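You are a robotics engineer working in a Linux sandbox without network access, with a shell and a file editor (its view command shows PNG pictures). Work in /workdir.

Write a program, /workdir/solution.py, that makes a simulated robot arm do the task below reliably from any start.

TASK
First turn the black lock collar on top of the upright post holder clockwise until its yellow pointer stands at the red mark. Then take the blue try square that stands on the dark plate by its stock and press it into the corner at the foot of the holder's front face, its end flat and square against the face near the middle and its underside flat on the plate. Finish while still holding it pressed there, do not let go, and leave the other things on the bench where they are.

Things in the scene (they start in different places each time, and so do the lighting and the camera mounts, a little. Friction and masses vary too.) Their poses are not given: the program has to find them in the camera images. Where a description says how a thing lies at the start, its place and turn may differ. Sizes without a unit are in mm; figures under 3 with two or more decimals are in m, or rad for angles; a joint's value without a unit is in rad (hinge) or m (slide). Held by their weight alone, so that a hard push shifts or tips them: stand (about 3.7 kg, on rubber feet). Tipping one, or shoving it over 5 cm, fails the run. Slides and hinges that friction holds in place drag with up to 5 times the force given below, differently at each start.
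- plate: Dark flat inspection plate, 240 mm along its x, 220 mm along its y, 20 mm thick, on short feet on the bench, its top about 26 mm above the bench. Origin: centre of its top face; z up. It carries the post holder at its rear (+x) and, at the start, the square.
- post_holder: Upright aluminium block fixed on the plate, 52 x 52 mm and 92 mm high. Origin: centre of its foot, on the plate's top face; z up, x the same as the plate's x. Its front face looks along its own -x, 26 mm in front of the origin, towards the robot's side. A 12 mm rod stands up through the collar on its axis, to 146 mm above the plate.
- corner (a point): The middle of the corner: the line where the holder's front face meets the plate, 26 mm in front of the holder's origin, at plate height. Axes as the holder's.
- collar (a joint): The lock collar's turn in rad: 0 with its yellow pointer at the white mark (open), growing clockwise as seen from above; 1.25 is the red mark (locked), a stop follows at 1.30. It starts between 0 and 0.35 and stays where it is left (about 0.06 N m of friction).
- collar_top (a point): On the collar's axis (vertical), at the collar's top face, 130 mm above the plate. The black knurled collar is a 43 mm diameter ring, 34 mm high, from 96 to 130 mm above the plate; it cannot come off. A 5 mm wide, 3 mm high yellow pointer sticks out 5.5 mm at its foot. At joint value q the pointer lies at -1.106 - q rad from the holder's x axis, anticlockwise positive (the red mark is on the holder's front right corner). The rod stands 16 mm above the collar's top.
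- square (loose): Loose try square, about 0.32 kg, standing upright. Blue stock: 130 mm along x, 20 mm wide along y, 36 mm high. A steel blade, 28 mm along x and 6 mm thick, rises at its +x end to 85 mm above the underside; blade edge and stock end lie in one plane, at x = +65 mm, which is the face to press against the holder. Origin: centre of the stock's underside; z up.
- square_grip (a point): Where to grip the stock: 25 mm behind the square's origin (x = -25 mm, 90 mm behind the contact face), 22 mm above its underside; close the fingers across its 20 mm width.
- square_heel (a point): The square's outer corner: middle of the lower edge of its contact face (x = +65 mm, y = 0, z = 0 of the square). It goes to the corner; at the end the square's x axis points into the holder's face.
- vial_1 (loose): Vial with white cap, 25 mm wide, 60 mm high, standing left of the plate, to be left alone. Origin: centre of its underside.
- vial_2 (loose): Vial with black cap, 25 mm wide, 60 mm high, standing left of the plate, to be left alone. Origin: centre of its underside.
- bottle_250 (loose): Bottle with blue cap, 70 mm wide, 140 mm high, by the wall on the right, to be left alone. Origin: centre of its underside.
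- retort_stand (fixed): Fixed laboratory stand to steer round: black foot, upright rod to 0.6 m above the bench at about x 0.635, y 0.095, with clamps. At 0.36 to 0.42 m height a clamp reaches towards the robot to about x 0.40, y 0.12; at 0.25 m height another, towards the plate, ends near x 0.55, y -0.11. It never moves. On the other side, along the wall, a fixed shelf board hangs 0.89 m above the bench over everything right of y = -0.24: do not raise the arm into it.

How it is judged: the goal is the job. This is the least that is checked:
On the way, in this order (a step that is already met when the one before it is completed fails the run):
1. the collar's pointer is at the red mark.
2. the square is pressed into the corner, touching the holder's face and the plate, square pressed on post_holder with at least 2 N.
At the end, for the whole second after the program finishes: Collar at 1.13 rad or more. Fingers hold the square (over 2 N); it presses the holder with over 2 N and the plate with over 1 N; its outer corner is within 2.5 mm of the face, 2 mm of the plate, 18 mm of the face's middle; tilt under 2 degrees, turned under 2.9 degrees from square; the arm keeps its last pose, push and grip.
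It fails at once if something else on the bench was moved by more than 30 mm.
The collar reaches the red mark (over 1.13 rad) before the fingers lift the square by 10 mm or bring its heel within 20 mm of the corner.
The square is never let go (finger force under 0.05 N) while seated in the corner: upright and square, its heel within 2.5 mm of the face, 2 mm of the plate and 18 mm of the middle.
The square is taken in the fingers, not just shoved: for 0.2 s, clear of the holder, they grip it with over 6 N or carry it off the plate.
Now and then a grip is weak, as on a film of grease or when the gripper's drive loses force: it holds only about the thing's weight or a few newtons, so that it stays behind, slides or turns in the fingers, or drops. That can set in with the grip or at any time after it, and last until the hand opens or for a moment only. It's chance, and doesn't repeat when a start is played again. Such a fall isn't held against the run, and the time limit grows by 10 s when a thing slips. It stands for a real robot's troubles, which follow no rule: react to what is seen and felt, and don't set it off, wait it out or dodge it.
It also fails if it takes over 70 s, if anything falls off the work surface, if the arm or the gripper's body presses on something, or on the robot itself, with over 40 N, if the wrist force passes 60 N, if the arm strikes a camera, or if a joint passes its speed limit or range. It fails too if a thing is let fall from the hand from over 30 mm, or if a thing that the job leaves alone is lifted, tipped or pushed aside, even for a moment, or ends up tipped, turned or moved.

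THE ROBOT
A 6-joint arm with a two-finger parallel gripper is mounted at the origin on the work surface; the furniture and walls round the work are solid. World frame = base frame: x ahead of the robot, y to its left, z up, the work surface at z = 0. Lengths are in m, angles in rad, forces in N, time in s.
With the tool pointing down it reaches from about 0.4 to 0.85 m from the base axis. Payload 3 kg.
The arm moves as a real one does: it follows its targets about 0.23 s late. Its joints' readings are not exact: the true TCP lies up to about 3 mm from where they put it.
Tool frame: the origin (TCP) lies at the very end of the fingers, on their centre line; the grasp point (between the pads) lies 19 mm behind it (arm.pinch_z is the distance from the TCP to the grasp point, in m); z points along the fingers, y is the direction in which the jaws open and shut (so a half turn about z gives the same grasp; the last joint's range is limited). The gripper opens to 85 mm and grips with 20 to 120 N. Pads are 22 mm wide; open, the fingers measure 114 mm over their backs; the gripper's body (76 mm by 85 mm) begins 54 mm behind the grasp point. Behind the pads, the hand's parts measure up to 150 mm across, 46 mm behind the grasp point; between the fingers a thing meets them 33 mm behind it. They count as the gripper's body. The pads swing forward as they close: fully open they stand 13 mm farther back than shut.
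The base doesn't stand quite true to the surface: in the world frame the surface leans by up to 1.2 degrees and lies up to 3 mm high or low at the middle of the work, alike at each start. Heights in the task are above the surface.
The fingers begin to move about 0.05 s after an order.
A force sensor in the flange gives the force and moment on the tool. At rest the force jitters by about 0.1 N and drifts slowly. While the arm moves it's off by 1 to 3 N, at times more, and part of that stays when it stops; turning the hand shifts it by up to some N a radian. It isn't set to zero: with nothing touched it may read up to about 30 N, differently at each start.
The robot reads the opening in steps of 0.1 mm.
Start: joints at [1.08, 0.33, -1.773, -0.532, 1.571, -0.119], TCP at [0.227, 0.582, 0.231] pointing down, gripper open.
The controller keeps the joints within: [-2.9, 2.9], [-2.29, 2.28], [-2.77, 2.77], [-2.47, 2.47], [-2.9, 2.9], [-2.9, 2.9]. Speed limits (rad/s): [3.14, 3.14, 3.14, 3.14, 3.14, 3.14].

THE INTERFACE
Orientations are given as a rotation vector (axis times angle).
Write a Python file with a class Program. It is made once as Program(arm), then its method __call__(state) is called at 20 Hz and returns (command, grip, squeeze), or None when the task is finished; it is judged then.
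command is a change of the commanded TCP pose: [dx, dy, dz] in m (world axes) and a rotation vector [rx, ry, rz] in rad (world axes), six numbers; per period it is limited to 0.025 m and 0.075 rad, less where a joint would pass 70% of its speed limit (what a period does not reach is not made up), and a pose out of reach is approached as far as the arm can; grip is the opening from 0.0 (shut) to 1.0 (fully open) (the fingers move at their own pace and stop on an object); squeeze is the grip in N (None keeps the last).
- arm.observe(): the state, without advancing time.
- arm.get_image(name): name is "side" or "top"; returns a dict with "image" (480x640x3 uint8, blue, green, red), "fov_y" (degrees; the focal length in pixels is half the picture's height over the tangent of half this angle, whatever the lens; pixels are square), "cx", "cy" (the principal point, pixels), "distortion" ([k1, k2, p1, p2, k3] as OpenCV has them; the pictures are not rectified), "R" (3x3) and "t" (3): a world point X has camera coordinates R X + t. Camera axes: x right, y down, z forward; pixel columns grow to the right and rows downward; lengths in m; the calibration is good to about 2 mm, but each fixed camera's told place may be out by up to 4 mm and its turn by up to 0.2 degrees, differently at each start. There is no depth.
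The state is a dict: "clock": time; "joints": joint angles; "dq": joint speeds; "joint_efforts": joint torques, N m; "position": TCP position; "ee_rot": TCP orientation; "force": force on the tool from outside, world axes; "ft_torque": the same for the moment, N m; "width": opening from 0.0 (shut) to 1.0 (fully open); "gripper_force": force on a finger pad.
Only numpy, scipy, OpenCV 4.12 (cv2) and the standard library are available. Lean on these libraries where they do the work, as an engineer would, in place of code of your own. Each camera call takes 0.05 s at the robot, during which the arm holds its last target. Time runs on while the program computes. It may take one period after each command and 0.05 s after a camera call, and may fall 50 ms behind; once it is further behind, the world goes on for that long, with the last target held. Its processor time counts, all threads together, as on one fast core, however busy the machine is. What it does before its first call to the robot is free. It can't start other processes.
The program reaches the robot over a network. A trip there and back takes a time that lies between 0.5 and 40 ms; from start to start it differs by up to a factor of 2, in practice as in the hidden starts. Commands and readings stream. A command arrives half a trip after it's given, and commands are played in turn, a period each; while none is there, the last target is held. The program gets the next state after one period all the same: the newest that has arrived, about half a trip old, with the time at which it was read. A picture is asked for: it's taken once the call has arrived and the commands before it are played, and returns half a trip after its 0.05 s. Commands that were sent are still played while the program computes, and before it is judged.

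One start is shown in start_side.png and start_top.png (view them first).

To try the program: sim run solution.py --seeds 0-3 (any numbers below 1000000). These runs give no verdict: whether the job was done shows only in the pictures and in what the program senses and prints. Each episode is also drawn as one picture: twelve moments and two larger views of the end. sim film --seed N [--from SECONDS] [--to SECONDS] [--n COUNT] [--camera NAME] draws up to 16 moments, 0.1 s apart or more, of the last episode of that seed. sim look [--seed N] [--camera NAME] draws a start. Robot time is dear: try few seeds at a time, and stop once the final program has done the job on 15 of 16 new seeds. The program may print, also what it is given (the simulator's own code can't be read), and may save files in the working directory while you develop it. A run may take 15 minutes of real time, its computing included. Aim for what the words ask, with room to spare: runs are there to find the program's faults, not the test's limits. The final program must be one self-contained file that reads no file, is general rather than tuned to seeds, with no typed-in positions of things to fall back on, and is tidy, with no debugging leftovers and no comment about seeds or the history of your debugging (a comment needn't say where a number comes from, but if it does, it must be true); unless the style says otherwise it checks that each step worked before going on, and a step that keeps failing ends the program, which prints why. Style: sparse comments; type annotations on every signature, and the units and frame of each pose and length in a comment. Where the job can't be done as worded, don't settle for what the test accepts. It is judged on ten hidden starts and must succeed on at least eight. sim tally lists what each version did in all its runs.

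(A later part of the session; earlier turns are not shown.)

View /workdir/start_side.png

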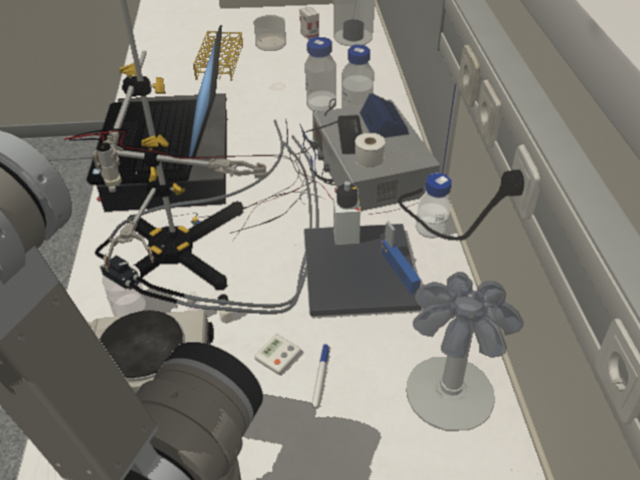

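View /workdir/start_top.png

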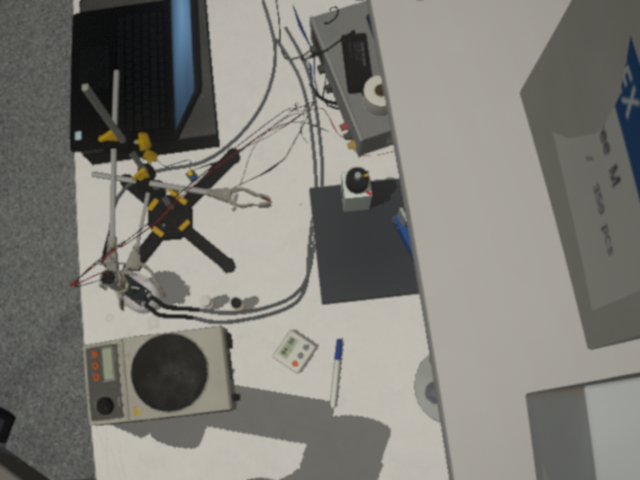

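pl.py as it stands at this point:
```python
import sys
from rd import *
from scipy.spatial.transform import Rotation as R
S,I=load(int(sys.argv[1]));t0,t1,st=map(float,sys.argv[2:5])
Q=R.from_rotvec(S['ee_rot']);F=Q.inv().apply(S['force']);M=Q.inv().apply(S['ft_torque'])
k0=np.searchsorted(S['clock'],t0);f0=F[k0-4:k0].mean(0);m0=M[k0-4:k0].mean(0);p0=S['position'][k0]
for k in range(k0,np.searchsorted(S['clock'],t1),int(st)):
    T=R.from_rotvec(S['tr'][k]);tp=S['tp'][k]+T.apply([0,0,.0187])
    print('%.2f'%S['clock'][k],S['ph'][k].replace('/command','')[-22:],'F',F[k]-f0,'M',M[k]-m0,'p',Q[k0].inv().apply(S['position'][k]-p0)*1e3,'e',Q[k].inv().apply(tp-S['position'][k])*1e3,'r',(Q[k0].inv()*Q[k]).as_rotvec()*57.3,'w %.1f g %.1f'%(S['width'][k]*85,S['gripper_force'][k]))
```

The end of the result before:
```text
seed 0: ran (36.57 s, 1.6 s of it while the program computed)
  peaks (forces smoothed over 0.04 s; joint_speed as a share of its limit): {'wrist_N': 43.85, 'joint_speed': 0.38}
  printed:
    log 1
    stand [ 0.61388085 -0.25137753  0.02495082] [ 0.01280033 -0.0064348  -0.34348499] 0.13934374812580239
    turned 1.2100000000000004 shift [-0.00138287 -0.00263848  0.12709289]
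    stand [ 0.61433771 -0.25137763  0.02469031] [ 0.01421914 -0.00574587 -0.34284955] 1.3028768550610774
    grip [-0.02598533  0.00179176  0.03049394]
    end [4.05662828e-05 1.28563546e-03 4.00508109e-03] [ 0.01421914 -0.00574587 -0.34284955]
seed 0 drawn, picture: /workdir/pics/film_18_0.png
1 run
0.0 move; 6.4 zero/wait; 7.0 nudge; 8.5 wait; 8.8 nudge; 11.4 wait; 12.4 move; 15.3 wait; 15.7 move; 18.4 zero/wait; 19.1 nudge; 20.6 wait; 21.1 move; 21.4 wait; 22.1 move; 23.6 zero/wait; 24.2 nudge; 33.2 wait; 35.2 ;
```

View /workdir/pics/film_18_0.png

```bash
cd /workdir; python3 pl.py 1 7.0 12.8 2; echo; python3 pl.py 1 19.1 24.2 2; echo; python3 pl.py 1 24.2 36 2
```

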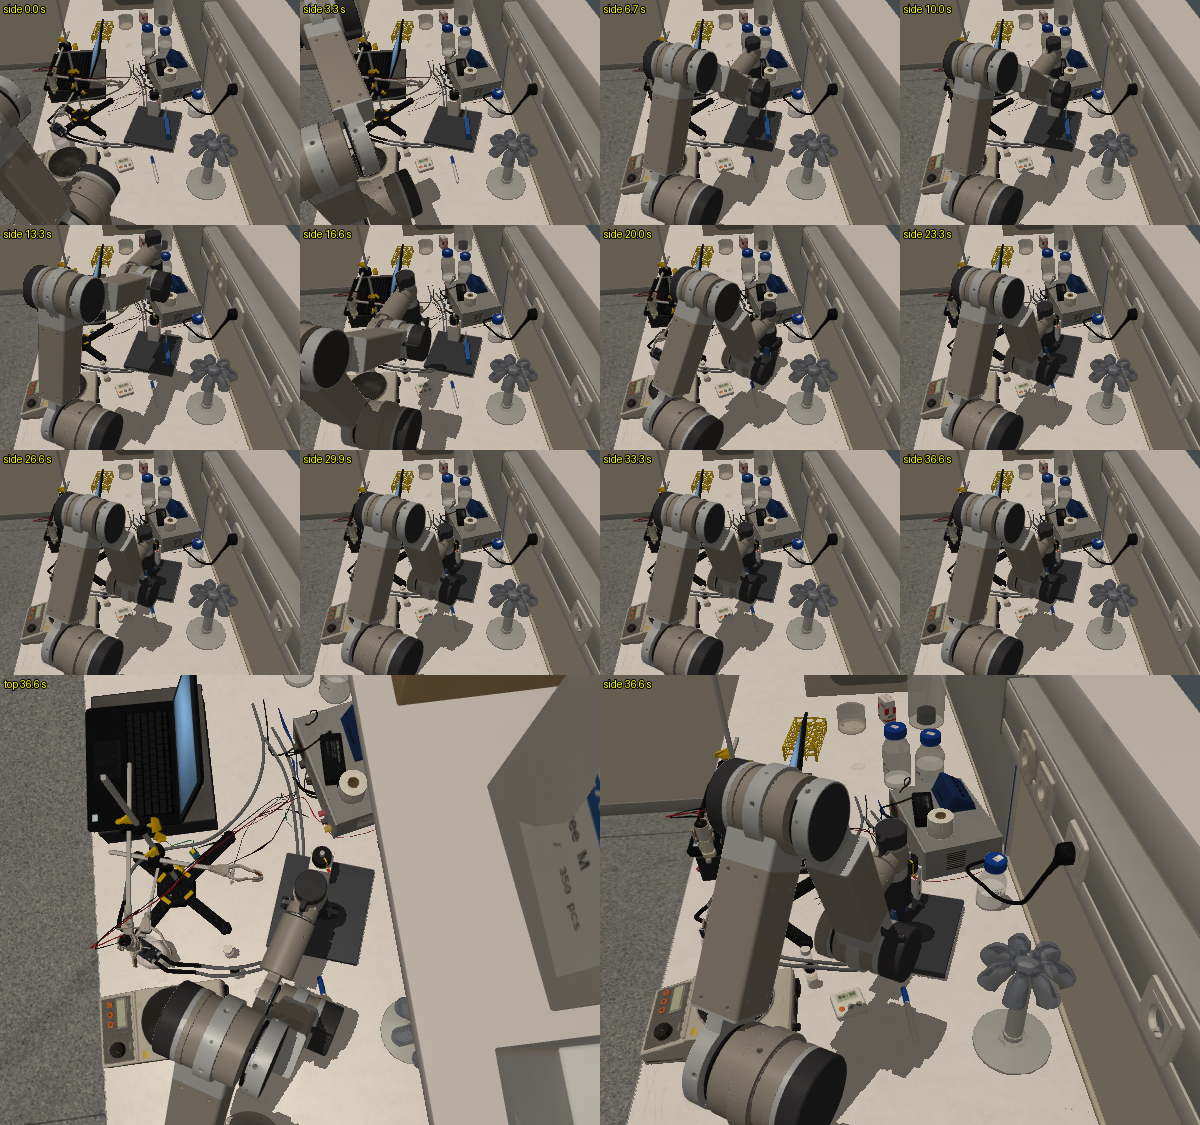

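```text
7.02 nudge F [-0.03 -0.03 -0.01] M [0.01 0.02 0.02] p [0. 0. 0.] e [1.82 1.03 1.42] r [0. 0. 0.] w 60.0 g 0.0
7.12 nudge F [ 0.07 -0.01 -0.08] M [-0.    0.   -0.01] p [-0.   -0.    0.02] e [1.82 1.03 1.39] r [ 0. -0. -0.] w 59.1 g 0.0
7.22 nudge F [-0.05  0.01 -0.07] M [ 0.01 -0.    0.  ] p [-0.   -0.    0.03] e [1.82 1.03 1.38] r [-0. -0. -0.] w 57.1 g 0.0
7.32 nudge F [0.09 0.04 0.02] M [0.01 0.01 0.01] p [-0.01 -0.    0.04] e [1.83 1.03 1.37] r [ 0. -0.  0.] w 55.1 g 0.0
7.42 nudge F [-0.04  0.08  0.22] M [0.   0.02 0.01] p [-0.    0.01  0.04] e [1.82 1.03 1.37] r [-0. -0.  0.] w 53.1 g 0.0
7.52 nudge F [-0.42  2.74 -3.17] M [-0.63 -0.13  0.03] p [0.04 0.16 0.  ] e [1.78 0.9  1.41] r [-0.01  0.    0.01] w 51.1 g 1.6
7.62 nudge F [-1.94  9.49 -9.95] M [-2.01 -0.44  0.08] p [ 0.18  0.9  -0.06] e [1.58 0.45 1.47] r [-0.03  0.01  0.07] w 49.3 g 4.8
7.72 nudge F [ -6.71  13.72 -12.87] M [-2.9  -1.35  0.2 ] p [ 0.47  1.72 -0.25] e [1.08 0.1  1.66] r [-0.06  0.06  0.13] w 47.3 g 7.1
7.82 nudge F [ -6.64  16.41 -16.87] M [-3.41 -1.35  0.21] p [ 0.74  2.64 -0.44] e [ 0.56 -0.26  1.84] r [-0.14  0.1   0.19] w 45.3 g 8.2
7.92 nudge F [ -6.91  17.97 -19.82] M [-3.83 -1.35  0.21] p [ 1.05  3.57 -0.66] e [-0.   -0.52  2.04] r [-0.22  0.16  0.24] w 43.4 g 9.3
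8.02 nudge F [ -9.63  16.4  -22.6 ] M [-3.33 -1.89  0.17] p [ 1.25  4.08 -0.8 ] e [-0.54 -0.37  2.18] r [-0.23  0.19  0.28] w 42.2 g 18.0
8.12 nudge F [ -7.7   12.16 -26.79] M [-2.57 -1.49  0.15] p [ 1.17  4.2  -0.73] e [-0.76 -0.    2.09] r [-0.22  0.22  0.29] w 42.2 g 18.2
8.22 nudge F [ -6.09   8.31 -29.8 ] M [-1.77 -1.2   0.11] p [ 1.15  4.32 -0.7 ] e [-0.97  0.21  2.06] r [-0.21  0.25  0.3 ] w 42.2 g 18.3
8.32 nudge F [ -4.32   4.78 -32.4 ] M [-1.09 -0.85  0.09] p [ 1.12  4.4  -0.66] e [-1.1   0.32  2.02] r [-0.2   0.28  0.31] w 42.2 g 18.4
8.42 nudge F [ -2.95   4.17 -34.67] M [-0.96 -0.61  0.09] p [ 1.1   4.42 -0.63] e [-1.18  0.45  1.98] r [-0.16  0.31  0.33] w 42.2 g 18.7
8.52 wait F [  0.28   3.3  -33.84] M [-0.71  0.02  0.  ] p [ 1.03  4.39 -0.55] e [-1.15  0.54  1.9 ] r [-0.11  0.32  0.34] w 42.2 g 18.7
8.62 wait F [ -0.39   2.59 -36.92] M [-0.52 -0.13 -0.01] p [ 1.07  4.42 -0.58] e [-1.19  0.51  1.93] r [-0.08  0.34  0.35] w 42.0 g 26.5
8.72 wait F [  0.04   1.86 -37.66] M [-0.48 -0.05 -0.02] p [ 1.06  4.43 -0.56] e [-1.18  0.5   1.91] r [-0.07  0.35  0.36] w 42.0 g 26.6
8.82 nudge F [ -0.09   1.64 -37.61] M [-0.42 -0.01 -0.03] p [ 1.05  4.43 -0.55] e [-1.17  0.52  1.9 ] r [-0.06  0.35  0.36] w 42.0 g 26.6
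8.92 nudge F [  0.2    1.65 -37.96] M [-0.41  0.   -0.02] p [ 1.05  4.43 -0.56] e [-1.18  0.54  1.91] r [-0.06  0.36  0.36] w 42.0 g 26.6
9.02 nudge F [ -0.01   2.   -37.7 ] M [-0.41  0.02 -0.17] p [ 1.05  4.43 -0.56] e [-1.17  0.6   1.9 ] r [-0.06  0.36  1.27] w 42.0 g 26.6
9.12 nudge F [  0.36   1.32 -38.1 ] M [-0.32  0.03 -0.19] p [ 1.05  4.41 -0.55] e [-1.13  0.7   1.9 ] r [-0.05  0.36  4.16] w 42.0 g 26.6
9.22 nudge F [ -0.05   0.8  -37.57] M [-0.21  0.   -0.17] p [ 1.05  4.4  -0.56] e [-1.09  0.79  1.91] r [-0.03  0.36  7.96] w 42.0 g 26.6
9.32 nudge F [ -0.56  -1.3  -37.92] M [-0.04  0.01 -0.2 ] p [ 1.05  4.4  -0.56] e [-1.02  0.87  1.91] r [-0.02  0.36 12.2 ] w 42.0 g 26.6
9.42 nudge F [  0.09  -0.34 -37.84] M [-0.11  0.08 -0.19] p [ 1.05  4.35 -0.57] e [-0.93  0.99  1.91] r [-0.    0.37 16.63] w 42.0 g 26.7
9.52 nudge F [ -0.36  -0.7  -37.6 ] M [-0.09  0.13 -0.18] p [ 1.05  4.31 -0.57] e [-0.84  1.1   1.92] r [ 0.01  0.37 21.15] w 42.0 g 26.7
9.62 nudge F [  0.47  -2.13 -37.99] M [-0.05  0.2  -0.19] p [ 1.04  4.27 -0.57] e [-0.73  1.2   1.92] r [ 0.03  0.37 25.71] w 42.0 g 26.7
9.72 nudge F [ -0.17  -1.51 -37.29] M [ 0.01  0.24 -0.2 ] p [ 1.04  4.23 -0.57] e [-0.61  1.28  1.91] r [ 0.04  0.37 30.28] w 42.0 g 26.7
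9.82 nudge F [ -0.18  -3.05 -37.95] M [ 0.11  0.32 -0.22] p [ 1.04  4.19 -0.58] e [-0.48  1.34  1.92] r [ 0.06  0.37 34.86] w 42.0 g 26.7
9.92 nudge F [ -0.02  -3.2  -38.26] M [ 0.23  0.41 -0.21] p [ 1.03  4.16 -0.57] e [-0.35  1.37  1.92] r [ 0.07  0.37 39.44] w 42.0 g 26.7
10.02 nudge F [ -0.82  -3.22 -37.06] M [ 0.38  0.41 -0.2 ] p [ 1.04  4.12 -0.58] e [-0.22  1.4   1.93] r [ 0.09  0.37 44.02] w 42.0 g 26.7
10.12 nudge F [ -0.73  -6.44 -36.93] M [ 0.69  0.34 -0.21] p [ 1.04  4.1  -0.59] e [-0.12  1.28  1.94] r [ 0.1   0.36 48.29] w 42.0 g 26.7
10.22 nudge F [  0.45  -4.48 -37.13] M [ 0.58  0.54 -0.2 ] p [ 1.04  4.05 -0.59] e [-0.02  1.19  1.95] r [ 0.13  0.36 51.26] w 42.0 g 26.7
10.32 nudge F [  0.25  -5.51 -37.64] M [ 0.73  0.49 -0.2 ] p [ 1.04  4.04 -0.59] e [0.04 1.06 1.94] r [ 0.14  0.35 53.29] w 42.0 g 26.7
10.42 nudge F [ -0.74  -6.07 -37.67] M [ 0.86  0.46 -0.19] p [ 1.04  4.03 -0.59] e [0.07 0.93 1.95] r [ 0.14  0.35 54.84] w 42.0 g 26.7
10.52 nudge F [ -1.15  -6.4  -37.  ] M [ 0.92  0.41 -0.2 ] p [ 1.05  4.02 -0.6 ] e [0.06 0.74 1.96] r [ 0.15  0.35 56.16] w 42.0 g 26.7
10.62 nudge F [ -0.91  -7.09 -37.62] M [ 1.03  0.4  -0.2 ] p [ 1.05  4.03 -0.6 ] e [0.06 0.54 1.96] r [ 0.15  0.35 57.38] w 42.0 g 26.8
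10.72 nudge F [ -1.06  -7.37 -38.38] M [ 1.12  0.36 -0.21] p [ 1.05  4.01 -0.61] e [0.06 0.33 1.97] r [ 0.16  0.35 58.57] w 42.0 g 26.8
10.82 nudge F [  0.62  -8.6  -33.69] M [ 1.57  0.67 -0.2 ] p [ 1.04  3.92 -0.58] e [0.17 0.1  1.94] r [ 0.19  0.33 59.74] w 42.0 g 26.8
10.92 nudge F [ -0.09  -9.61 -32.81] M [ 1.65  0.6  -0.2 ] p [ 1.04  3.92 -0.58] e [ 0.18 -0.19  1.96] r [ 0.19  0.33 60.9 ] w 42.0 g 26.7
11.02 nudge F [  0.1  -10.08 -32.63] M [ 1.75  0.6  -0.19] p [ 1.04  3.9  -0.58] e [ 0.2  -0.51  1.96] r [ 0.19  0.33 62.05] w 42.0 g 26.8
11.12 nudge F [  0.35  -9.45 -32.43] M [ 1.83  0.59 -0.2 ] p [ 1.04  3.91 -0.58] e [ 0.19 -0.82  1.97] r [ 0.2   0.33 63.21] w 42.0 g 26.8
11.22 nudge F [ -0.73  -9.85 -31.75] M [ 1.94  0.54 -0.19] p [ 1.04  3.91 -0.59] e [ 0.16 -1.13  1.98] r [ 0.2   0.32 64.37] w 42.0 g 26.8
11.32 nudge F [ -0.41 -10.8  -32.42] M [ 2.04  0.5  -0.19] p [ 1.05  3.9  -0.59] e [ 0.13 -1.47  1.98] r [ 0.21  0.32 65.53] w 42.0 g 26.8
11.42 wait F [ -1.71  -6.68 -27.2 ] M [ 1.17  0.26 -0.76] p [ 1.15  3.9  -0.68] e [ 0.05 -1.51  2.07] r [ 0.21  0.33 66.61] w 42.0 g 26.6
11.52 wait F [ -4.47  -6.41 -22.34] M [ 1.32 -0.19 -0.99] p [ 1.12  3.64 -0.65] e [ 0.27 -1.44  2.04] r [ 0.27  0.28 67.73] w 42.0 g 27.4
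11.62 wait F [ -6.6   -5.43 -20.73] M [ 1.31 -0.59 -0.99] p [ 1.09  3.34 -0.62] e [ 0.54 -1.36  2.01] r [ 0.33  0.24 68.56] w 42.0 g 27.7
11.72 wait F [ -7.81  -5.81 -19.79] M [ 1.28 -0.81 -1.01] p [ 1.07  3.22 -0.6 ] e [ 0.65 -1.34  1.99] r [ 0.35  0.21 68.99] w 42.0 g 27.7
11.82 wait F [ -8.97  -5.42 -18.92] M [ 1.19 -1.06 -0.8 ] p [ 1.06  3.1  -0.59] e [ 0.77 -1.31  1.98] r [ 0.38  0.19 69.22] w 42.0 g 27.8
11.92 wait F [ -9.01  -5.75 -19.05] M [ 1.2  -1.04 -0.91] p [ 1.06  3.09 -0.59] e [ 0.77 -1.31  1.99] r [ 0.38  0.19 69.27] w 42.0 g 27.8
12.02 wait F [-2.19  1.24  0.94] M [-0.05 -0.04 -0.03] p [0.63 3.3  0.03] e [ 0.73 -1.79  1.36] r [ 0.3   0.1  69.43] w 45.5 g 0.0
12.12 wait F [-3.8   0.97 -0.16] M [-0.05 -0.1  -0.02] p [-0.3  3.4  1.3] e [ 0.96 -2.7   0.09] r [ 0.14 -0.11 69.51] w 59.9 g 0.0
12.22 wait F [-3.7   1.86  0.58] M [-0.06 -0.1  -0.02] p [-0.75  3.41  1.84] e [ 1.1  -3.13 -0.46] r [ 0.05 -0.23 69.51] w 73.9 g 0.0
12.32 wait F [-4.1   1.82  0.18] M [-0.06 -0.12 -0.04] p [0.06 3.37 1.02] e [ 0.85 -2.36  0.36] r [ 0.09 -0.18 69.51] w 84.8 g 0.0
12.42 move F [-3.59  2.44  0.42] M [-0.08 -0.1  -0.02] p [0.46 3.79 0.62] e [ 0.31 -2.14 -0.02] r [ 0.   -0.1  69.51] w 85.0 g 0.0
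12.52 move F [-3.92  1.25  0.48] M [-0.02 -0.11 -0.02] p [0.69 3.93 0.39] e [ 0.02 -2.01 -6.08] r [-0.02 -0.07 69.51] w 85.0 g 0.0
12.62 move F [-3.86  1.37 -0.1 ] M [-0.05 -0.11 -0.03] p [0.64 4.04 0.44] e [ -0.23  -2.15 -18.99] r [-0.09 -0.12 69.51] w 85.0 g 0.0
12.72 move F [-3.37  1.61  1.94] M [-0.04 -0.09 -0.03] p [-0.27  4.12  0.56] e [ -0.31  -2.9  -38.8 ] r [-0.34 -0.41 69.52] w 85.0 g 0.0

19.10 nudge F [ 0.26 -0.1  -0.08] M [ 0.02  0.01 -0.01] p [0. 0. 0.] e [1.67 2.25 0.97] r [0. 0. 0.] w 50.0 g 0.0
19.20 nudge F [ 0.21  0.01 -0.08] M [ 0.01  0.01 -0.02] p [-0.01 -0.01  0.03] e [1.68 2.26 0.94] r [ 0. -0.  0.] w 48.7 g 0.0
19.30 nudge F [-0.19 -0.15 -0.08] M [ 0.01 -0.01  0.01] p [-0.01 -0.01  0.04] e [1.68 2.26 0.93] r [ 0. -0.  0.] w 45.6 g 0.0
19.40 nudge F [-0.24  0.17  0.01] M [0.   0.01 0.  ] p [-0.01 -0.02  0.04] e [1.69 2.27 0.93] r [ 0. -0. -0.] w 42.6 g 0.0
19.50 nudge F [-0.15 -0.16 -0.05] M [-0.01 -0.01  0.  ] p [-0.01 -0.01  0.04] e [1.69 2.26 0.93] r [ 0. -0.  0.] w 39.6 g 0.0
19.60 nudge F [ 0.2  -0.29 -0.12] M [0.01 0.02 0.  ] p [-0.01 -0.01  0.03] e [1.68 2.26 0.94] r [ 0. -0. -0.] w 36.6 g 0.0
19.70 nudge F [ 0.17 -0.31  0.25] M [ 0.02  0.01 -0.01] p [-0.01 -0.02  0.05] e [1.69 2.27 0.92] r [ 0. -0. -0.] w 33.6 g 0.0
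19.80 nudge F [ 0.12 -0.65 -0.2 ] M [ 0.01  0.01 -0.01] p [-0.01 -0.01  0.04] e [1.69 2.26 0.93] r [ 0. -0.  0.] w 30.6 g 0.0
19.90 nudge F [-0.3  -0.61  0.14] M [0.03 0.   0.01] p [-0.02 -0.03  0.05] e [1.69 2.28 0.92] r [ 0. -0. -0.] w 27.6 g 0.0
20.00 nudge F [ 0.06 -0.84 -0.23] M [ 0.04 -0.01 -0.  ] p [ 0.12  0.03 -0.04] e [1.55 2.22 1.01] r [-0.01  0.01 -0.  ] w 24.6 g 0.0
20.10 nudge F [-0.13 -1.04 -0.32] M [ 0.06  0.   -0.  ] p [ 0.5   0.3  -0.32] e [1.17 1.95 1.29] r [-0.04  0.05 -0.01] w 21.6 g 0.0
20.20 nudge F [-0.88 -1.12 -2.64] M [ 0.06 -0.18 -0.04] p [ 0.63  0.39 -0.41] e [1.04 1.86 1.39] r [-0.05  0.06 -0.01] w 19.8 g 19.4
20.30 nudge F [-1.07 -1.2  -2.8 ] M [ 0.08 -0.15 -0.03] p [ 0.63  0.38 -0.41] e [1.04 1.86 1.38] r [-0.05  0.06 -0.01] w 19.8 g 19.4
20.40 nudge F [-1.24 -1.16 -2.51] M [ 0.08 -0.16 -0.03] p [ 0.62  0.39 -0.41] e [1.04 1.85 1.39] r [-0.05  0.06 -0.01] w 19.8 g 19.4
20.50 nudge F [-0.76 -1.24 -2.51] M [ 0.09 -0.16 -0.03] p [ 0.63  0.39 -0.42] e [1.02 1.84 1.39] r [-0.05  0.06 -0.01] w 19.8 g 19.4
20.60 wait F [-0.86 -1.14 -2.63] M [ 0.08 -0.14 -0.04] p [ 0.63  0.39 -0.42] e [1.02 1.84 1.39] r [-0.05  0.06 -0.01] w 19.8 g 19.4
20.70 wait F [-0.64 -1.51 -1.39] M [ 0.14 -0.15 -0.01] p [ 0.77  0.47 -0.56] e [0.89 1.76 1.53] r [-0.07  0.09 -0.01] w 18.9 g 60.5
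20.80 wait F [-0.5  -1.37 -1.43] M [ 0.16 -0.14 -0.02] p [ 0.77  0.47 -0.56] e [0.88 1.76 1.53] r [-0.07  0.09 -0.01] w 18.9 g 60.5
20.90 wait F [-0.52 -1.42 -1.44] M [ 0.13 -0.16 -0.01] p [ 0.76  0.47 -0.55] e [0.89 1.76 1.52] r [-0.07  0.09 -0.01] w 18.9 g 60.5
21.00 wait F [-0.8  -1.36 -1.56] M [ 0.15 -0.15 -0.01] p [ 0.76  0.47 -0.55] e [0.89 1.76 1.52] r [-0.07  0.09 -0.01] w 18.9 g 60.5
21.10 move F [-0.83 -1.56 -1.67] M [ 0.14 -0.15 -0.02] p [ 0.76  0.47 -0.55] e [0.9  1.76 1.18] r [-0.07  0.09 -0.01] w 18.9 g 60.5
21.20 move F [-0.68 -1.63 -1.5 ] M [ 0.14 -0.14 -0.02] p [ 0.77  0.47 -0.56] e [ 0.99  1.73 -1.19] r [-0.07  0.09 -0.01] w 18.9 g 60.5
21.30 move F [-0.59 -1.69 -1.43] M [ 0.14 -0.16 -0.02] p [ 0.77  0.47 -0.55] e [ 1.1   1.69 -4.15] r [-0.07  0.09 -0.01] w 18.9 g 60.5
21.40 move F [-0.54 -1.66 -1.58] M [ 0.16 -0.15 -0.01] p [ 0.76  0.46 -0.54] e [ 1.16  1.68 -5.48] r [-0.07  0.09 -0.01] w 18.9 g 60.5
21.50 wait F [-0.31 -1.    4.42] M [ 0.05 -0.13 -0.01] p [ 0.67  0.34 -1.81] e [ 1.24  1.79 -4.22] r [-0.03  0.04 -0.01] w 18.9 g 59.9
21.60 wait F [ 0.15 -0.28  3.82] M [ 0.01 -0.12 -0.  ] p [ 0.92  0.44 -4.27] e [ 1.    1.69 -1.76] r [-0.04  0.05 -0.01] w 18.9 g 59.9
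21.70 wait F [-0.65 -0.35  4.04] M [ 0.02 -0.14 -0.02] p [ 1.18  0.57 -6.02] e [ 0.73  1.56 -0.  ] r [-0.07  0.09 -0.01] w 18.9 g 59.9
21.80 wait F [ 0.08 -1.12  3.75] M [ 0.05 -0.13 -0.02] p [ 1.32  0.65 -6.95] e [0.59 1.48 0.93] r [-0.08  0.11 -0.01] w 18.9 g 59.9
21.90 wait F [-0.27 -0.75  3.54] M [ 0.02 -0.12 -0.01] p [ 1.39  0.67 -7.4 ] e [0.52 1.46 1.38] r [-0.09  0.12 -0.01] w 18.9 g 59.9
22.00 wait F [-0.59 -0.8   3.4 ] M [ 0.03 -0.13 -0.02] p [ 1.42  0.69 -7.63] e [0.49 1.44 1.61] r [-0.09  0.13 -0.01] w 18.9 g 59.9
22.10 move F [-0.6  -0.77  3.31] M [ 0.03 -0.13 -0.01] p [ 1.43  0.69 -7.73] e [ 0.39 -0.95  1.69] r [-0.1   0.13 -0.01] w 18.9 g 59.9
22.20 move F [-0.45 -0.83  3.83] M [ 0.02 -0.14 -0.01] p [ 1.45  0.71 -7.83] e [ 0.1  -7.87  1.73] r [-0.1   0.13 -0.01] w 18.9 g 59.9
22.30 move F [ 0.52 -0.19  2.62] M [-0.05 -0.01 -0.  ] p [ 1.52  0.76 -8.24] e [ -0.35 -18.48   2.07] r [-0.12  0.16 -0.01] w 18.9 g 59.9
22.40 move F [-1.21 -0.06  4.01] M [-0.03 -0.18 -0.01] p [-1.14 -2.37 -6.81] e [  1.52 -28.34   0.66] r [ 0.09 -0.11  0.76] w 18.9 g 59.9
22.50 move F [-0.08  0.51  3.22] M [-0.07 -0.1  -0.01] p [ -1.33 -10.28  -6.86] e [  0.78 -34.38   0.68] r [ 0.07 -0.06  1.52] w 18.9 g 59.8
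22.60 move F [-1.28 -0.19  3.13] M [ 0.   -0.11 -0.01] p [ -1.1  -21.4   -6.99] e [ -0.42 -36.76   0.81] r [ 0.06 -0.02  2.51] w 18.9 g 59.8
22.70 move F [ 0.03 -0.32  3.63] M [-0.01 -0.1   0.01] p [ -1.15 -33.99  -6.97] e [ -1.24 -36.     0.83] r [0.07 0.01 3.87] w 18.9 g 59.7
22.80 move F [-0.82 -1.24  3.82] M [ 0.05 -0.14 -0.02] p [ -1.18 -47.16  -6.99] e [ -1.68 -32.24   0.9 ] r [0.08 0.04 5.5 ] w 18.9 g 59.7
22.90 move F [-0.78 -0.79  3.29] M [ 0.01 -0.14 -0.04] p [ -1.14 -59.81  -6.98] e [ -1.5  -26.21   0.96] r [0.09 0.06 7.35] w 18.9 g 59.7
23.00 move F [-1.61  0.12  2.88] M [ 0.02 -0.15 -0.01] p [ -0.87 -71.09  -6.97] e [ -0.75 -18.89   1.  ] r [0.11 0.09 9.31] w 18.9 g 59.7
23.10 move F [-1.64 -1.28  3.3 ] M [ 0.02 -0.13 -0.  ] p [ -0.62 -79.82  -6.93] e [  0.62 -11.92   0.99] r [ 0.06  0.08 11.33] w 18.9 g 59.7
23.20 move F [-2.5  -1.09  2.88] M [ 0.04 -0.18 -0.03] p [ -0.19 -85.94  -6.89] e [ 3.81 -6.16  1.47] r [-0.01  0.07 13.33] w 18.9 g 59.7
23.30 move F [-1.   -1.27  3.15] M [ 0.05 -0.17 -0.01] p [  0.51 -89.68  -6.85] e [10.69 -2.45  3.18] r [-0.06  0.06 15.18] w 18.9 g 59.7
23.40 move F [-1.03 -0.61  3.36] M [ 0.   -0.14 -0.02] p [  1.24 -91.74  -6.81] e [16.19 -0.22  4.59] r [-0.18  0.02 16.43] w 18.9 g 59.7
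23.50 move F [-2.25 -1.31  3.7 ] M [ 0.03 -0.19 -0.02] p [  5.84 -91.43  -8.57] e [14.46  0.92  7.15] r [-0.45  0.37 17.  ] w 18.9 g 59.8
23.60 zero/wait F [-0.99 -1.01  3.91] M [ 0.01 -0.15 -0.03] p [ 11.7  -89.9   -7.87] e [8.75 1.18 6.51] r [-0.57  0.49 17.24] w 18.9 g 59.8
23.70 zero/wait F [-2.07 -0.94  2.76] M [ 0.06 -0.16 -0.04] p [ 15.19 -89.02  -5.68] e [5.19 1.38 4.28] r [-0.56  0.32 17.34] w 18.9 g 59.8
23.80 zero/wait F [-1.44 -1.3   3.6 ] M [ 0.04 -0.16 -0.03] p [ 17.18 -88.45  -4.37] e [3.13 1.44 2.94] r [-0.55  0.22 17.38] w 18.9 g 59.8
23.90 zero/wait F [-1.6  -1.39  3.75] M [ 0.04 -0.19 -0.02] p [ 18.06 -88.19  -3.62] e [2.22 1.46 2.18] r [-0.55  0.16 17.4 ] w 18.9 g 59.8
24.00 zero/wait F [-2.02 -1.02  3.95] M [ 0.02 -0.17 -0.03] p [ 18.44 -88.06  -3.24] e [1.82 1.46 1.81] r [-0.55  0.12 17.4 ] w 18.9 g 59.8
24.10 zero/wait F [-1.34 -1.19  4.09] M [ 0.01 -0.17 -0.03] p [ 18.6  -88.    -3.05] e [1.65 1.45 1.62] r [-0.55  0.1  17.41] w 18.9 g 59.8

24.20 zero/wait F [ 0.38  0.03 -0.26] M [ 0.01 -0.02 -0.  ] p [0. 0. 0.] e [1.59 1.43 1.51] r [0. 0. 0.] w 18.9 g 59.8
24.30 nudge F [ 0.54  0.19 -0.2 ] M [ 0.01 -0.01 -0.01] p [0.03 0.01 0.05] e [1.55 1.43 1.78] r [-0.   -0.01  0.  ] w 18.9 g 59.8
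24.40 nudge F [ 0.42  0.32 -0.35] M [0.01 0.01 0.01] p [0.03 0.01 0.12] e [1.55 1.42 2.02] r [-0.   -0.01  0.  ] w 18.9 g 59.8
24.50 nudge F [-0.17  0.39 -0.35] M [ 0.01 -0.   -0.  ] p [-0.07  0.01  0.38] e [1.64 1.42 2.07] r [ 0.   -0.04  0.  ] w 18.9 g 59.8
24.60 nudge F [-0.12 -0.54 -0.95] M [ 0.02 -0.01 -0.02] p [-0.25 -0.02  0.81] e [1.81 1.45 1.94] r [ 0.01 -0.08  0.  ] w 18.9 g 59.8
24.70 nudge F [-0.8  -0.15 -0.7 ] M [ 0.01 -0.03 -0.01] p [-0.46 -0.05  1.29] e [2.01 1.48 1.74] r [ 0.02 -0.14  0.01] w 18.9 g 59.8
24.80 nudge F [-0.74 -0.76 -1.07] M [ 0.04 -0.01  0.01] p [-0.68 -0.09  1.81] e [2.23 1.52 1.5 ] r [ 0.03 -0.19  0.01] w 18.9 g 59.8
24.90 nudge F [-0.39  0.2  -0.89] M [-0.   -0.01 -0.  ] p [-0.9  -0.12  2.33] e [2.44 1.56 1.28] r [ 0.04 -0.24  0.01] w 18.9 g 59.8
25.00 nudge F [-0.29  0.3  -2.77] M [-0.03  0.11  0.02] p [-1.04 -0.14  2.75] e [2.57 1.58 1.09] r [ 0.05 -0.28  0.01] w 18.9 g 60.0
25.10 nudge F [-0.19  0.32 -0.61] M [ 0.    0.01 -0.01] p [-0.65 -0.06  2.63] e [2.17 1.49 1.51] r [ 0.03 -0.18  0.01] w 18.9 g 60.0
25.20 nudge F [-0.13 -0.01 -0.45] M [ 0.02 -0.01  0.  ] p [-0.49 -0.03  2.72] e [2.   1.47 1.73] r [ 0.02 -0.13  0.01] w 18.9 g 59.9
25.30 nudge F [-0.22  0.11 -0.88] M [ 0.   -0.   -0.01] p [-0.35 -0.    2.84] e [1.85 1.44 1.92] r [ 0.01 -0.09  0.01] w 18.9 g 59.9
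25.40 nudge F [ 0.11  0.21 -1.67] M [0.02 0.05 0.  ] p [-0.26  0.02  2.99] e [1.75 1.41 2.03] r [ 0.   -0.06  0.  ] w 18.9 g 60.0
25.50 nudge F [-0.8  -0.34 -4.42] M [0.02 0.03 0.  ] p [-0.16  0.04  3.14] e [1.65 1.4  2.07] r [-0.   -0.03  0.  ] w 18.9 g 60.1
25.60 nudge F [-1.21 -0.04 -8.64] M [ 0.04 -0.12 -0.  ] p [-0.01  0.07  3.19] e [1.5  1.36 2.05] r [-0.01  0.01  0.  ] w 18.9 g 60.8
25.70 nudge F [-1.18  0.25 -8.62] M [ 0.02 -0.11  0.01] p [0.31 0.15 3.2 ] e [1.18 1.29 1.98] r [-0.02  0.05  0.  ] w 18.9 g 60.9
25.80 nudge F [ -2.32  -0.17 -12.44] M [ 0.04 -0.27 -0.01] p [0.51 0.19 3.23] e [0.98 1.25 1.79] r [-0.02  0.06  0.  ] w 18.9 g 61.3
25.90 nudge F [ -2.33  -0.5  -12.67] M [ 0.03 -0.29 -0.  ] p [0.53 0.19 3.23] e [0.96 1.24 1.61] r [-0.02  0.06  0.  ] w 18.9 g 61.3
26.00 nudge F [ -2.09  -0.45 -12.51] M [ 0.05 -0.28  0.01] p [0.53 0.19 3.23] e [0.97 1.24 1.43] r [-0.02  0.06  0.  ] w 18.9 g 61.3
26.10 nudge F [ -2.29  -0.23 -12.8 ] M [ 0.03 -0.28  0.01] p [0.53 0.19 3.23] e [0.98 1.24 1.25] r [-0.02  0.06  0.  ] w 18.9 g 61.3
26.20 nudge F [ -2.4   -0.12 -12.54] M [ 0.04 -0.28  0.  ] p [0.53 0.19 3.23] e [0.97 1.24 1.08] r [-0.02  0.06  0.  ] w 18.9 g 61.3
26.30 nudge F [ -2.16  -0.4  -12.32] M [ 0.01 -0.29  0.01] p [0.53 0.2  3.23] e [0.98 1.23 0.91] r [-0.02  0.06  0.  ] w 18.9 g 61.3
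26.40 nudge F [ -2.32  -0.34 -12.67] M [ 0.05 -0.28 -0.01] p [0.53 0.19 3.23] e [0.99 1.24 0.73] r [-0.02  0.06  0.  ] w 18.9 g 61.3
26.50 nudge F [ -2.31  -0.28 -12.74] M [ 0.04 -0.28 -0.  ] p [0.52 0.19 3.24] e [1.   1.25 0.55] r [-0.02  0.06  0.  ] w 18.9 g 61.3
26.60 nudge F [ -2.31  -0.07 -12.5 ] M [ 0.02 -0.29  0.01] p [0.53 0.19 3.23] e [1.   1.25 0.38] r [-0.02  0.06  0.  ] w 18.9 g 61.3
26.70 nudge F [ -2.18  -0.37 -12.53] M [ 0.04 -0.28  0.01] p [0.52 0.19 3.24] e [1.01 1.24 0.2 ] r [-0.02  0.06  0.  ] w 18.9 g 61.3
26.80 nudge F [ -2.18   0.01 -12.4 ] M [ 0.03 -0.26  0.01] p [0.53 0.19 3.23] e [1.01 1.24 0.04] r [-0.02  0.06  0.  ] w 18.9 g 61.3
26.90 nudge F [ -2.26   0.1  -12.64] M [ 0.02 -0.28  0.  ] p [0.52 0.18 3.24] e [ 1.02  1.25 -0.14] r [-0.02  0.06  0.  ] w 18.9 g 61.3
27.00 nudge F [ -2.47  -0.36 -12.64] M [ 0.04 -0.28  0.01] p [0.53 0.19 3.23] e [ 1.02  1.24 -0.3 ] r [-0.02  0.06  0.  ] w 18.9 g 61.3
27.10 nudge F [ -2.2   -0.25 -12.5 ] M [ 0.04 -0.28  0.01] p [0.53 0.2  3.23] e [ 1.03  1.23 -0.49] r [-0.02  0.06  0.  ] w 18.9 g 61.3
27.20 nudge F [ -2.26   0.04 -12.56] M [ 0.04 -0.29  0.01] p [0.52 0.19 3.24] e [ 1.04  1.24 -0.66] r [-0.02  0.06  0.  ] w 18.9 g 61.3
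27.30 nudge F [ -2.09  -0.21 -12.46] M [ 0.03 -0.26  0.  ] p [0.52 0.19 3.24] e [ 1.44  1.24 -0.73] r [-0.02  0.06  0.  ] w 18.9 g 61.3
27.40 nudge F [ -2.04  -0.14 -12.49] M [ 0.02 -0.28 -0.01] p [0.53 0.19 3.23] e [ 1.84  1.24 -0.8 ] r [-0.02  0.06  0.  ] w 18.9 g 61.3
27.50 nudge F [ -2.15  -0.37 -12.38] M [ 0.03 -0.29  0.01] p [0.53 0.19 3.23] e [ 2.24  1.24 -0.87] r [-0.02  0.06  0.  ] w 18.9 g 61.3
27.60 nudge F [-0.13  0.2  -2.76] M [ 0.01  0.05 -0.01] p [0.72 0.24 3.16] e [ 2.45  1.19 -0.78] r [-0.03  0.08  0.  ] w 18.9 g 60.1
27.70 nudge F [ 0.44  0.49 -3.3 ] M [-0.07  0.22  0.01] p [0.79 0.24 3.18] e [ 2.78  1.19 -0.74] r [-0.01 -0.03  0.  ] w 18.9 g 60.2
27.80 nudge F [-0.47  0.39 -1.1 ] M [-0.   -0.01 -0.01] p [0.81 0.24 2.81] e [ 3.15  1.19 -0.24] r [ 0.01 -0.1   0.01] w 18.9 g 59.9
27.90 nudge F [-0.41  0.12 -0.71] M [-0.01 -0.03 -0.01] p [1.26 0.32 2.22] e [3.1  1.11 0.51] r [ 0.01 -0.08  0.07] w 18.9 g 59.9
28.00 nudge F [-0.59  0.34 -0.76] M [ 0.01 -0.04 -0.01] p [ 1.88 -0.13  1.76] e [2.88 1.56 1.14] r [ 0.   -0.05  0.02] w 18.9 g 59.9
28.10 nudge F [ 0.01  0.1  -0.92] M [-0.   -0.   -0.01] p [ 2.39 -0.22  1.56] e [2.76 1.66 1.49] r [-0.   -0.03 -0.01] w 18.9 g 59.9
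28.20 nudge F [-0.49  0.17  0.11] M [ 0.02 -0.02 -0.  ] p [ 2.92 -0.15  1.35] e [2.62 1.59 1.88] r [-0.01  0.   -0.01] w 18.9 g 59.9
28.30 nudge F [-0.41 -0.27 -0.48] M [0.01 0.   0.  ] p [ 3.48 -0.06  1.11] e [2.45 1.49 2.29] r [-0.02  0.04 -0.01] w 18.9 g 59.9
28.40 nudge F [ 0.12 -0.16 -0.79] M [ 0.03 -0.    0.  ] p [4.08 0.03 0.84] e [2.25 1.41 2.72] r [-0.02  0.08 -0.02] w 18.9 g 59.9
28.50 nudge F [ 0.18  0.27 -0.41] M [ 0.03 -0.02  0.01] p [4.67 0.09 0.57] e [2.05 1.34 3.17] r [-0.03  0.12 -0.02] w 18.9 g 59.9
28.60 nudge F [ 0.37 -0.33  0.03] M [ 0.03  0.01 -0.01] p [5.27 0.15 0.29] e [1.84 1.28 3.62] r [-0.04  0.17 -0.03] w 18.9 g 59.9
28.70 nudge F [ 0.16 -0.61 -0.43] M [ 0.04 -0.01  0.01] p [5.88 0.19 0.  ] e [1.62 1.24 4.07] r [-0.05  0.22 -0.03] w 18.9 g 59.9
28.80 nudge F [-0.03 -0.61 -0.57] M [ 0.03 -0.02 -0.  ] p [ 6.41  0.21 -0.02] e [1.49 1.22 4.26] r [-0.06  0.24  0.02] w 18.9 g 59.9
28.90 nudge F [-0.28  0.37 -0.9 ] M [ 0.02 -0.03 -0.01] p [6.48 0.17 0.88] e [1.82 1.26 3.52] r [-0.04  0.18  0.02] w 18.9 g 59.9
29.00 nudge F [ 0.39  0.15 -0.75] M [ 0.02 -0.03 -0.02] p [6.36 0.08 1.9 ] e [2.34 1.35 2.66] r [-0.02  0.06  0.01] w 18.9 g 59.9
29.10 nudge F [ 0.11  0.51 -0.87] M [-0.02  0.   -0.01] p [6.58 0.06 2.44] e [2.52 1.38 2.27] r [-0.01  0.02  0.  ] w 18.9 g 59.9
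29.20 nudge F [ 0.15  0.6  -0.87] M [-0.   -0.01  0.  ] p [6.9  0.04 2.8 ] e [2.6  1.39 2.07] r [-0.01  0.   -0.01] w 18.9 g 59.9
29.30 nudge F [ 0.16  0.29 -0.32] M [0.   0.   0.01] p [7.25 0.03 3.07] e [2.64 1.4  1.97] r [-0.   -0.01 -0.01] w 18.9 g 59.9
29.40 nudge F [-0.14  0.35 -1.18] M [-0.01  0.03 -0.01] p [7.67 0.03 3.24] e [2.62 1.4  1.94] r [-0.   -0.   -0.02] w 18.9 g 59.9
29.50 nudge F [-0.54 -0.18 -2.4 ] M [ 0.01  0.07 -0.01] p [8.12 0.05 3.36] e [2.56 1.39 1.96] r [-0.01  0.01 -0.  ] w 18.9 g 60.0
29.60 nudge F [-1.37  0.23 -4.23] M [-0.   -0.05 -0.01] p [8.62 0.07 3.41] e [2.46 1.37 2.01] r [-0.01  0.02  0.03] w 18.9 g 60.1
29.70 nudge F [-0.91 -0.06 -6.3 ] M [-0.03 -0.11 -0.  ] p [9.12 0.09 3.44] e [2.36 1.35 2.04] r [-0.01  0.04  0.02] w 18.9 g 60.6
29.80 nudge F [-2.22 -0.46 -9.88] M [-0.03 -0.24  0.01] p [9.6  0.11 3.47] e [2.28 1.32 2.01] r [-0.02  0.06  0.01] w 18.9 g 61.0
29.90 nudge F [ -2.64  -0.64 -10.4 ] M [-0.03 -0.29  0.01] p [10.05  0.13  3.5 ] e [2.23 1.31 1.95] r [-0.02  0.07  0.  ] w 18.9 g 61.2
30.00 nudge F [ -2.37  -0.33 -10.74] M [-0.05 -0.28  0.01] p [10.48  0.13  3.51] e [2.2  1.31 1.9 ] r [-0.02  0.07 -0.01] w 18.9 g 61.2
30.10 nudge F [ -1.97   0.18 -11.03] M [-0.08 -0.27  0.02] p [10.88  0.13  3.51] e [2.2  1.3  1.85] r [-0.02  0.07 -0.01] w 18.9 g 61.2
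30.20 nudge F [ -2.03  -0.25 -10.28] M [-0.04 -0.25  0.01] p [11.26  0.12  3.52] e [2.23 1.31 1.81] r [-0.02  0.07 -0.02] w 18.9 g 61.2
30.30 nudge F [-1.65 -0.13 -9.96] M [-0.06 -0.22  0.01] p [11.62  0.12  3.52] e [2.26 1.31 1.78] r [-0.02  0.06 -0.03] w 18.9 g 61.1
30.40 nudge F [-1.39 -0.27 -9.32] M [-0.05 -0.2   0.03] p [11.98  0.1   3.54] e [2.31 1.33 1.76] r [-0.01  0.05 -0.04] w 18.9 g 61.1
30.50 nudge F [-1.14 -0.27 -9.05] M [-0.04 -0.17  0.01] p [12.35  0.11  3.54] e [2.33 1.33 1.75] r [-0.01  0.05 -0.05] w 18.9 g 61.1
30.60 nudge F [-1.16  0.1  -9.65] M [-0.05 -0.18  0.02] p [12.72  0.09  3.56] e [2.37 1.35 1.72] r [-0.01  0.04  0.01] w 18.9 g 61.1
30.70 nudge F [-1.66 -0.23 -9.7 ] M [-0.05 -0.19  0.02] p [13.1   0.09  3.57] e [2.39 1.34 1.69] r [-0.01  0.04  0.01] w 18.9 g 61.1
30.80 nudge F [ -6.71  -0.34 -13.87] M [ 0.01 -1.06  0.  ] p [13.41  0.09  3.6 ] e [2.41 1.35 1.6 ] r [-0.01  0.03 -0.  ] w 18.9 g 61.5
30.90 nudge F [-14.88  -1.61 -21.88] M [ 0.28 -2.51  0.  ] p [13.49  0.14  3.63] e [2.36 1.29 1.34] r [-0.05 -0.   -0.02] w 18.9 g 62.4
31.00 nudge F [-22.49  -1.94 -29.45] M [ 0.41 -3.84 -0.02] p [13.55  0.18  3.69] e [2.   1.26 0.89] r [-0.08 -0.03 -0.03] w 18.9 g 63.4
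31.10 nudge F [-26.26  -2.51 -35.16] M [ 0.47 -4.49 -0.01] p [13.58  0.18  3.72] e [1.46 1.25 0.35] r [-0.08 -0.05 -0.03] w 18.9 g 64.1
31.20 nudge F [-25.22  -2.5  -37.24] M [ 0.45 -4.32 -0.  ] p [13.56  0.17  3.75] e [ 0.98  1.26 -0.25] r [-0.08 -0.05 -0.03] w 18.9 g 64.4
31.30 nudge F [-24.51  -2.29 -39.03] M [ 0.4  -4.15 -0.  ] p [13.56  0.18  3.76] e [ 0.53  1.26 -0.86] r [-0.08 -0.06 -0.03] w 18.9 g 64.7
31.40 nudge F [-23.42  -2.19 -40.51] M [ 0.38 -3.98 -0.02] p [13.54  0.17  3.77] e [ 0.11  1.26 -1.49] r [-0.08 -0.06 -0.03] w 18.9 g 64.9
31.50 nudge F [-22.27  -2.11 -42.52] M [ 0.36 -3.79 -0.  ] p [13.55  0.18  3.77] e [-0.27  1.25 -2.1 ] r [-0.08 -0.06 -0.03] w 18.9 g 65.2
31.60 nudge F [ -7.68   1.12 -20.09] M [-0.2  -1.13 -0.02] p [13.42  0.17  3.65] e [-0.07  1.27 -2.31] r [-0.07 -0.1  -0.03] w 18.9 g 62.6
31.70 nudge F [ 1.25  0.52 -5.45] M [-0.13  0.44  0.02] p [13.26  0.11  3.53] e [ 0.49  1.33 -2.19] r [-0.06 -0.15 -0.03] w 18.9 g 60.5
31.80 nudge F [-1.61  0.47 -0.81] M [ 0.02 -0.26 -0.01] p [13.28  0.09  2.87] e [ 0.87  1.34 -1.4 ] r [-0.06 -0.16 -0.03] w 18.9 g 59.8
31.90 nudge F [ 0.62  0.24 -0.3 ] M [-0.    0.03  0.01] p [13.14  0.03  1.71] e [ 1.41  1.4  -0.07] r [-0.07 -0.09 -0.03] w 18.9 g 59.9
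32.00 nudge F [ 0.35 -0.32 -0.33] M [ 0.03 -0.02  0.  ] p [13.04 -0.    0.98] e [1.91 1.44 0.83] r [-0.08 -0.06 -0.03] w 18.9 g 59.8
32.10 nudge F [ 0.41 -0.14 -0.36] M [0.02 0.   0.  ] p [13.09 -0.    0.64] e [2.25 1.43 1.33] r [-0.08 -0.05 -0.03] w 18.9 g 59.8
32.20 nudge F [ 0.42 -0.11 -0.47] M [0.03 0.03 0.  ] p [13.01 -0.01  0.69] e [2.73 1.45 1.44] r [-0.08 -0.07 -0.03] w 18.9 g 59.9
32.30 nudge F [ 0.59 -0.14 -0.64] M [0.03 0.01 0.01] p [12.9  -0.03  0.8 ] e [3.24 1.46 1.49] r [-0.07 -0.09 -0.03] w 18.9 g 59.9
32.40 nudge F [ 0.04 -0.56 -0.51] M [0.03 0.01 0.01] p [12.79 -0.05  0.91] e [3.74 1.49 1.54] r [-0.06 -0.12 -0.03] w 18.9 g 59.9
32.50 nudge F [-0.17 -0.4  -0.43] M [0.01 0.01 0.02] p [12.67 -0.08  1.03] e [4.25 1.51 1.59] r [-0.06 -0.15 -0.03] w 18.9 g 59.9
32.60 nudge F [ 0.24  0.37 -0.63] M [-0.01  0.01  0.  ] p [12.57 -0.09  1.14] e [4.75 1.52 1.64] r [-0.05 -0.18 -0.03] w 18.9 g 59.9
32.70 nudge F [-7.99 -0.09 -0.71] M [ 0.   -1.36 -0.03] p [13.5   0.09  0.7 ] e [4.13 1.34 2.25] r [-0.07 -0.11 -0.03] w 18.9 g 59.7
32.80 nudge F [-15.85   0.3   -3.42] M [-0.04 -2.64 -0.05] p [13.57  0.14  0.8 ] e [4.04 1.29 2.25] r [-0.07 -0.15 -0.03] w 18.9 g 60.0
32.90 nudge F [-21.29   0.43  -5.34] M [-0.06 -3.48 -0.1 ] p [13.61  0.16  0.86] e [3.74 1.28 2.26] r [-0.06 -0.17 -0.03] w 18.9 g 60.2
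33.00 nudge F [-22.87   0.61  -6.  ] M [-0.06 -3.79 -0.09] p [13.63  0.17  0.87] e [3.35 1.26 2.3 ] r [-0.06 -0.17 -0.03] w 18.9 g 60.2
33.10 nudge F [-23.01   0.63  -6.05] M [-0.08 -3.8  -0.09] p [13.63  0.16  0.87] e [2.98 1.27 2.34] r [-0.06 -0.17 -0.03] w 18.9 g 60.2
33.20 nudge F [-22.93   0.86  -5.83] M [-0.08 -3.79 -0.09] p [13.62  0.17  0.88] e [2.61 1.27 2.38] r [-0.07 -0.18 -0.03] w 18.9 g 60.2
33.30 wait F [-22.94   0.82  -5.62] M [-0.09 -3.77 -0.1 ] p [13.63  0.16  0.87] e [2.6  1.27 2.39] r [-0.06 -0.17 -0.03] w 18.9 g 60.2
33.40 wait F [-22.86   0.59  -5.63] M [-0.1  -3.77 -0.09] p [13.62  0.16  0.87] e [2.61 1.27 2.38] r [-0.06 -0.17 -0.03] w 18.9 g 60.1
33.50 wait F [-22.65   0.7   -5.93] M [-0.1  -3.78 -0.08] p [13.63  0.17  0.86] e [2.6  1.26 2.39] r [-0.07 -0.17 -0.03] w 18.9 g 60.2
33.60 wait F [-22.55   0.73  -5.64] M [-0.09 -3.77 -0.06] p [13.62  0.17  0.88] e [2.61 1.26 2.38] r [-0.07 -0.18 -0.03] w 18.9 g 60.2
33.70 wait F [-22.71   0.55  -5.92] M [-0.09 -3.77 -0.09] p [13.63  0.16  0.87] e [2.61 1.27 2.39] r [-0.06 -0.17 -0.03] w 18.9 g 60.2
33.80 wait F [-22.75   0.61  -5.66] M [-0.09 -3.79 -0.1 ] p [13.63  0.17  0.86] e [2.6  1.26 2.39] r [-0.07 -0.17 -0.03] w 18.9 g 60.2
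33.90 wait F [-22.71   0.82  -5.69] M [-0.1  -3.77 -0.11] p [13.63  0.16  0.87] e [2.61 1.27 2.38] r [-0.07 -0.17 -0.03] w 18.9 g 60.2
34.00 wait F [-22.62   0.93  -5.88] M [-0.11 -3.77 -0.11] p [13.62  0.17  0.88] e [2.61 1.26 2.38] r [-0.07 -0.18 -0.03] w 18.9 g 60.1
34.10 wait F [-22.83   0.9   -5.49] M [-0.11 -3.77 -0.09] p [13.63  0.17  0.87] e [2.6  1.27 2.39] r [-0.07 -0.17 -0.03] w 18.9 g 60.1
34.20 wait F [-22.77   0.61  -5.59] M [-0.11 -3.77 -0.09] p [13.63  0.17  0.87] e [2.6  1.27 2.39] r [-0.07 -0.17 -0.03] w 18.9 g 60.2
34.30 wait F [-22.72   0.76  -5.63] M [-0.1  -3.77 -0.09] p [13.63  0.16  0.87] e [2.6  1.27 2.39] r [-0.07 -0.17 -0.03] w 18.9 g 60.2
34.40 wait F [-22.67   0.62  -5.54] M [-0.1  -3.79 -0.09] p [13.63  0.17  0.87] e [2.6  1.26 2.39] r [-0.06 -0.17 -0.03] w 18.9 g 60.2
34.50 wait F [-22.79   0.91  -5.89] M [-0.13 -3.77 -0.1 ] p [13.63  0.17  0.87] e [2.6  1.26 2.39] r [-0.07 -0.17 -0.03] w 18.9 g 60.1
34.60 wait F [-22.85   0.74  -5.77] M [-0.12 -3.76 -0.09] p [13.63  0.17  0.87] e [2.61 1.26 2.39] r [-0.07 -0.17 -0.03] w 18.9 g 60.2
34.70 wait F [-22.73   0.5   -5.79] M [-0.09 -3.78 -0.07] p [13.63  0.17  0.87] e [2.61 1.27 2.39] r [-0.07 -0.17 -0.03] w 18.9 g 60.2
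34.80 wait F [-22.99   0.58  -5.67] M [-0.1  -3.78 -0.07] p [13.62  0.16  0.87] e [2.61 1.27 2.38] r [-0.07 -0.18 -0.03] w 18.9 g 60.2
34.90 wait F [-22.92   1.08  -5.8 ] M [-0.09 -3.78 -0.09] p [13.62  0.17  0.87] e [2.61 1.26 2.38] r [-0.06 -0.18 -0.03] w 18.9 g 60.2
35.00 wait F [-22.88   0.74  -5.7 ] M [-0.08 -3.77 -0.09] p [13.63  0.17  0.87] e [2.6  1.27 2.39] r [-0.07 -0.17 -0.03] w 18.9 g 60.2
35.10 wait F [-22.68   0.78  -5.92] M [-0.12 -3.76 -0.1 ] p [13.63  0.17  0.86] e [2.6  1.27 2.39] r [-0.07 -0.17 -0.03] w 18.9 g 60.1
35.20 wait F [-22.93   0.85  -5.67] M [-0.11 -3.76 -0.09] p [13.63  0.17  0.87] e [2.61 1.26 2.39] r [-0.07 -0.17 -0.03] w 18.9 g 60.1
```

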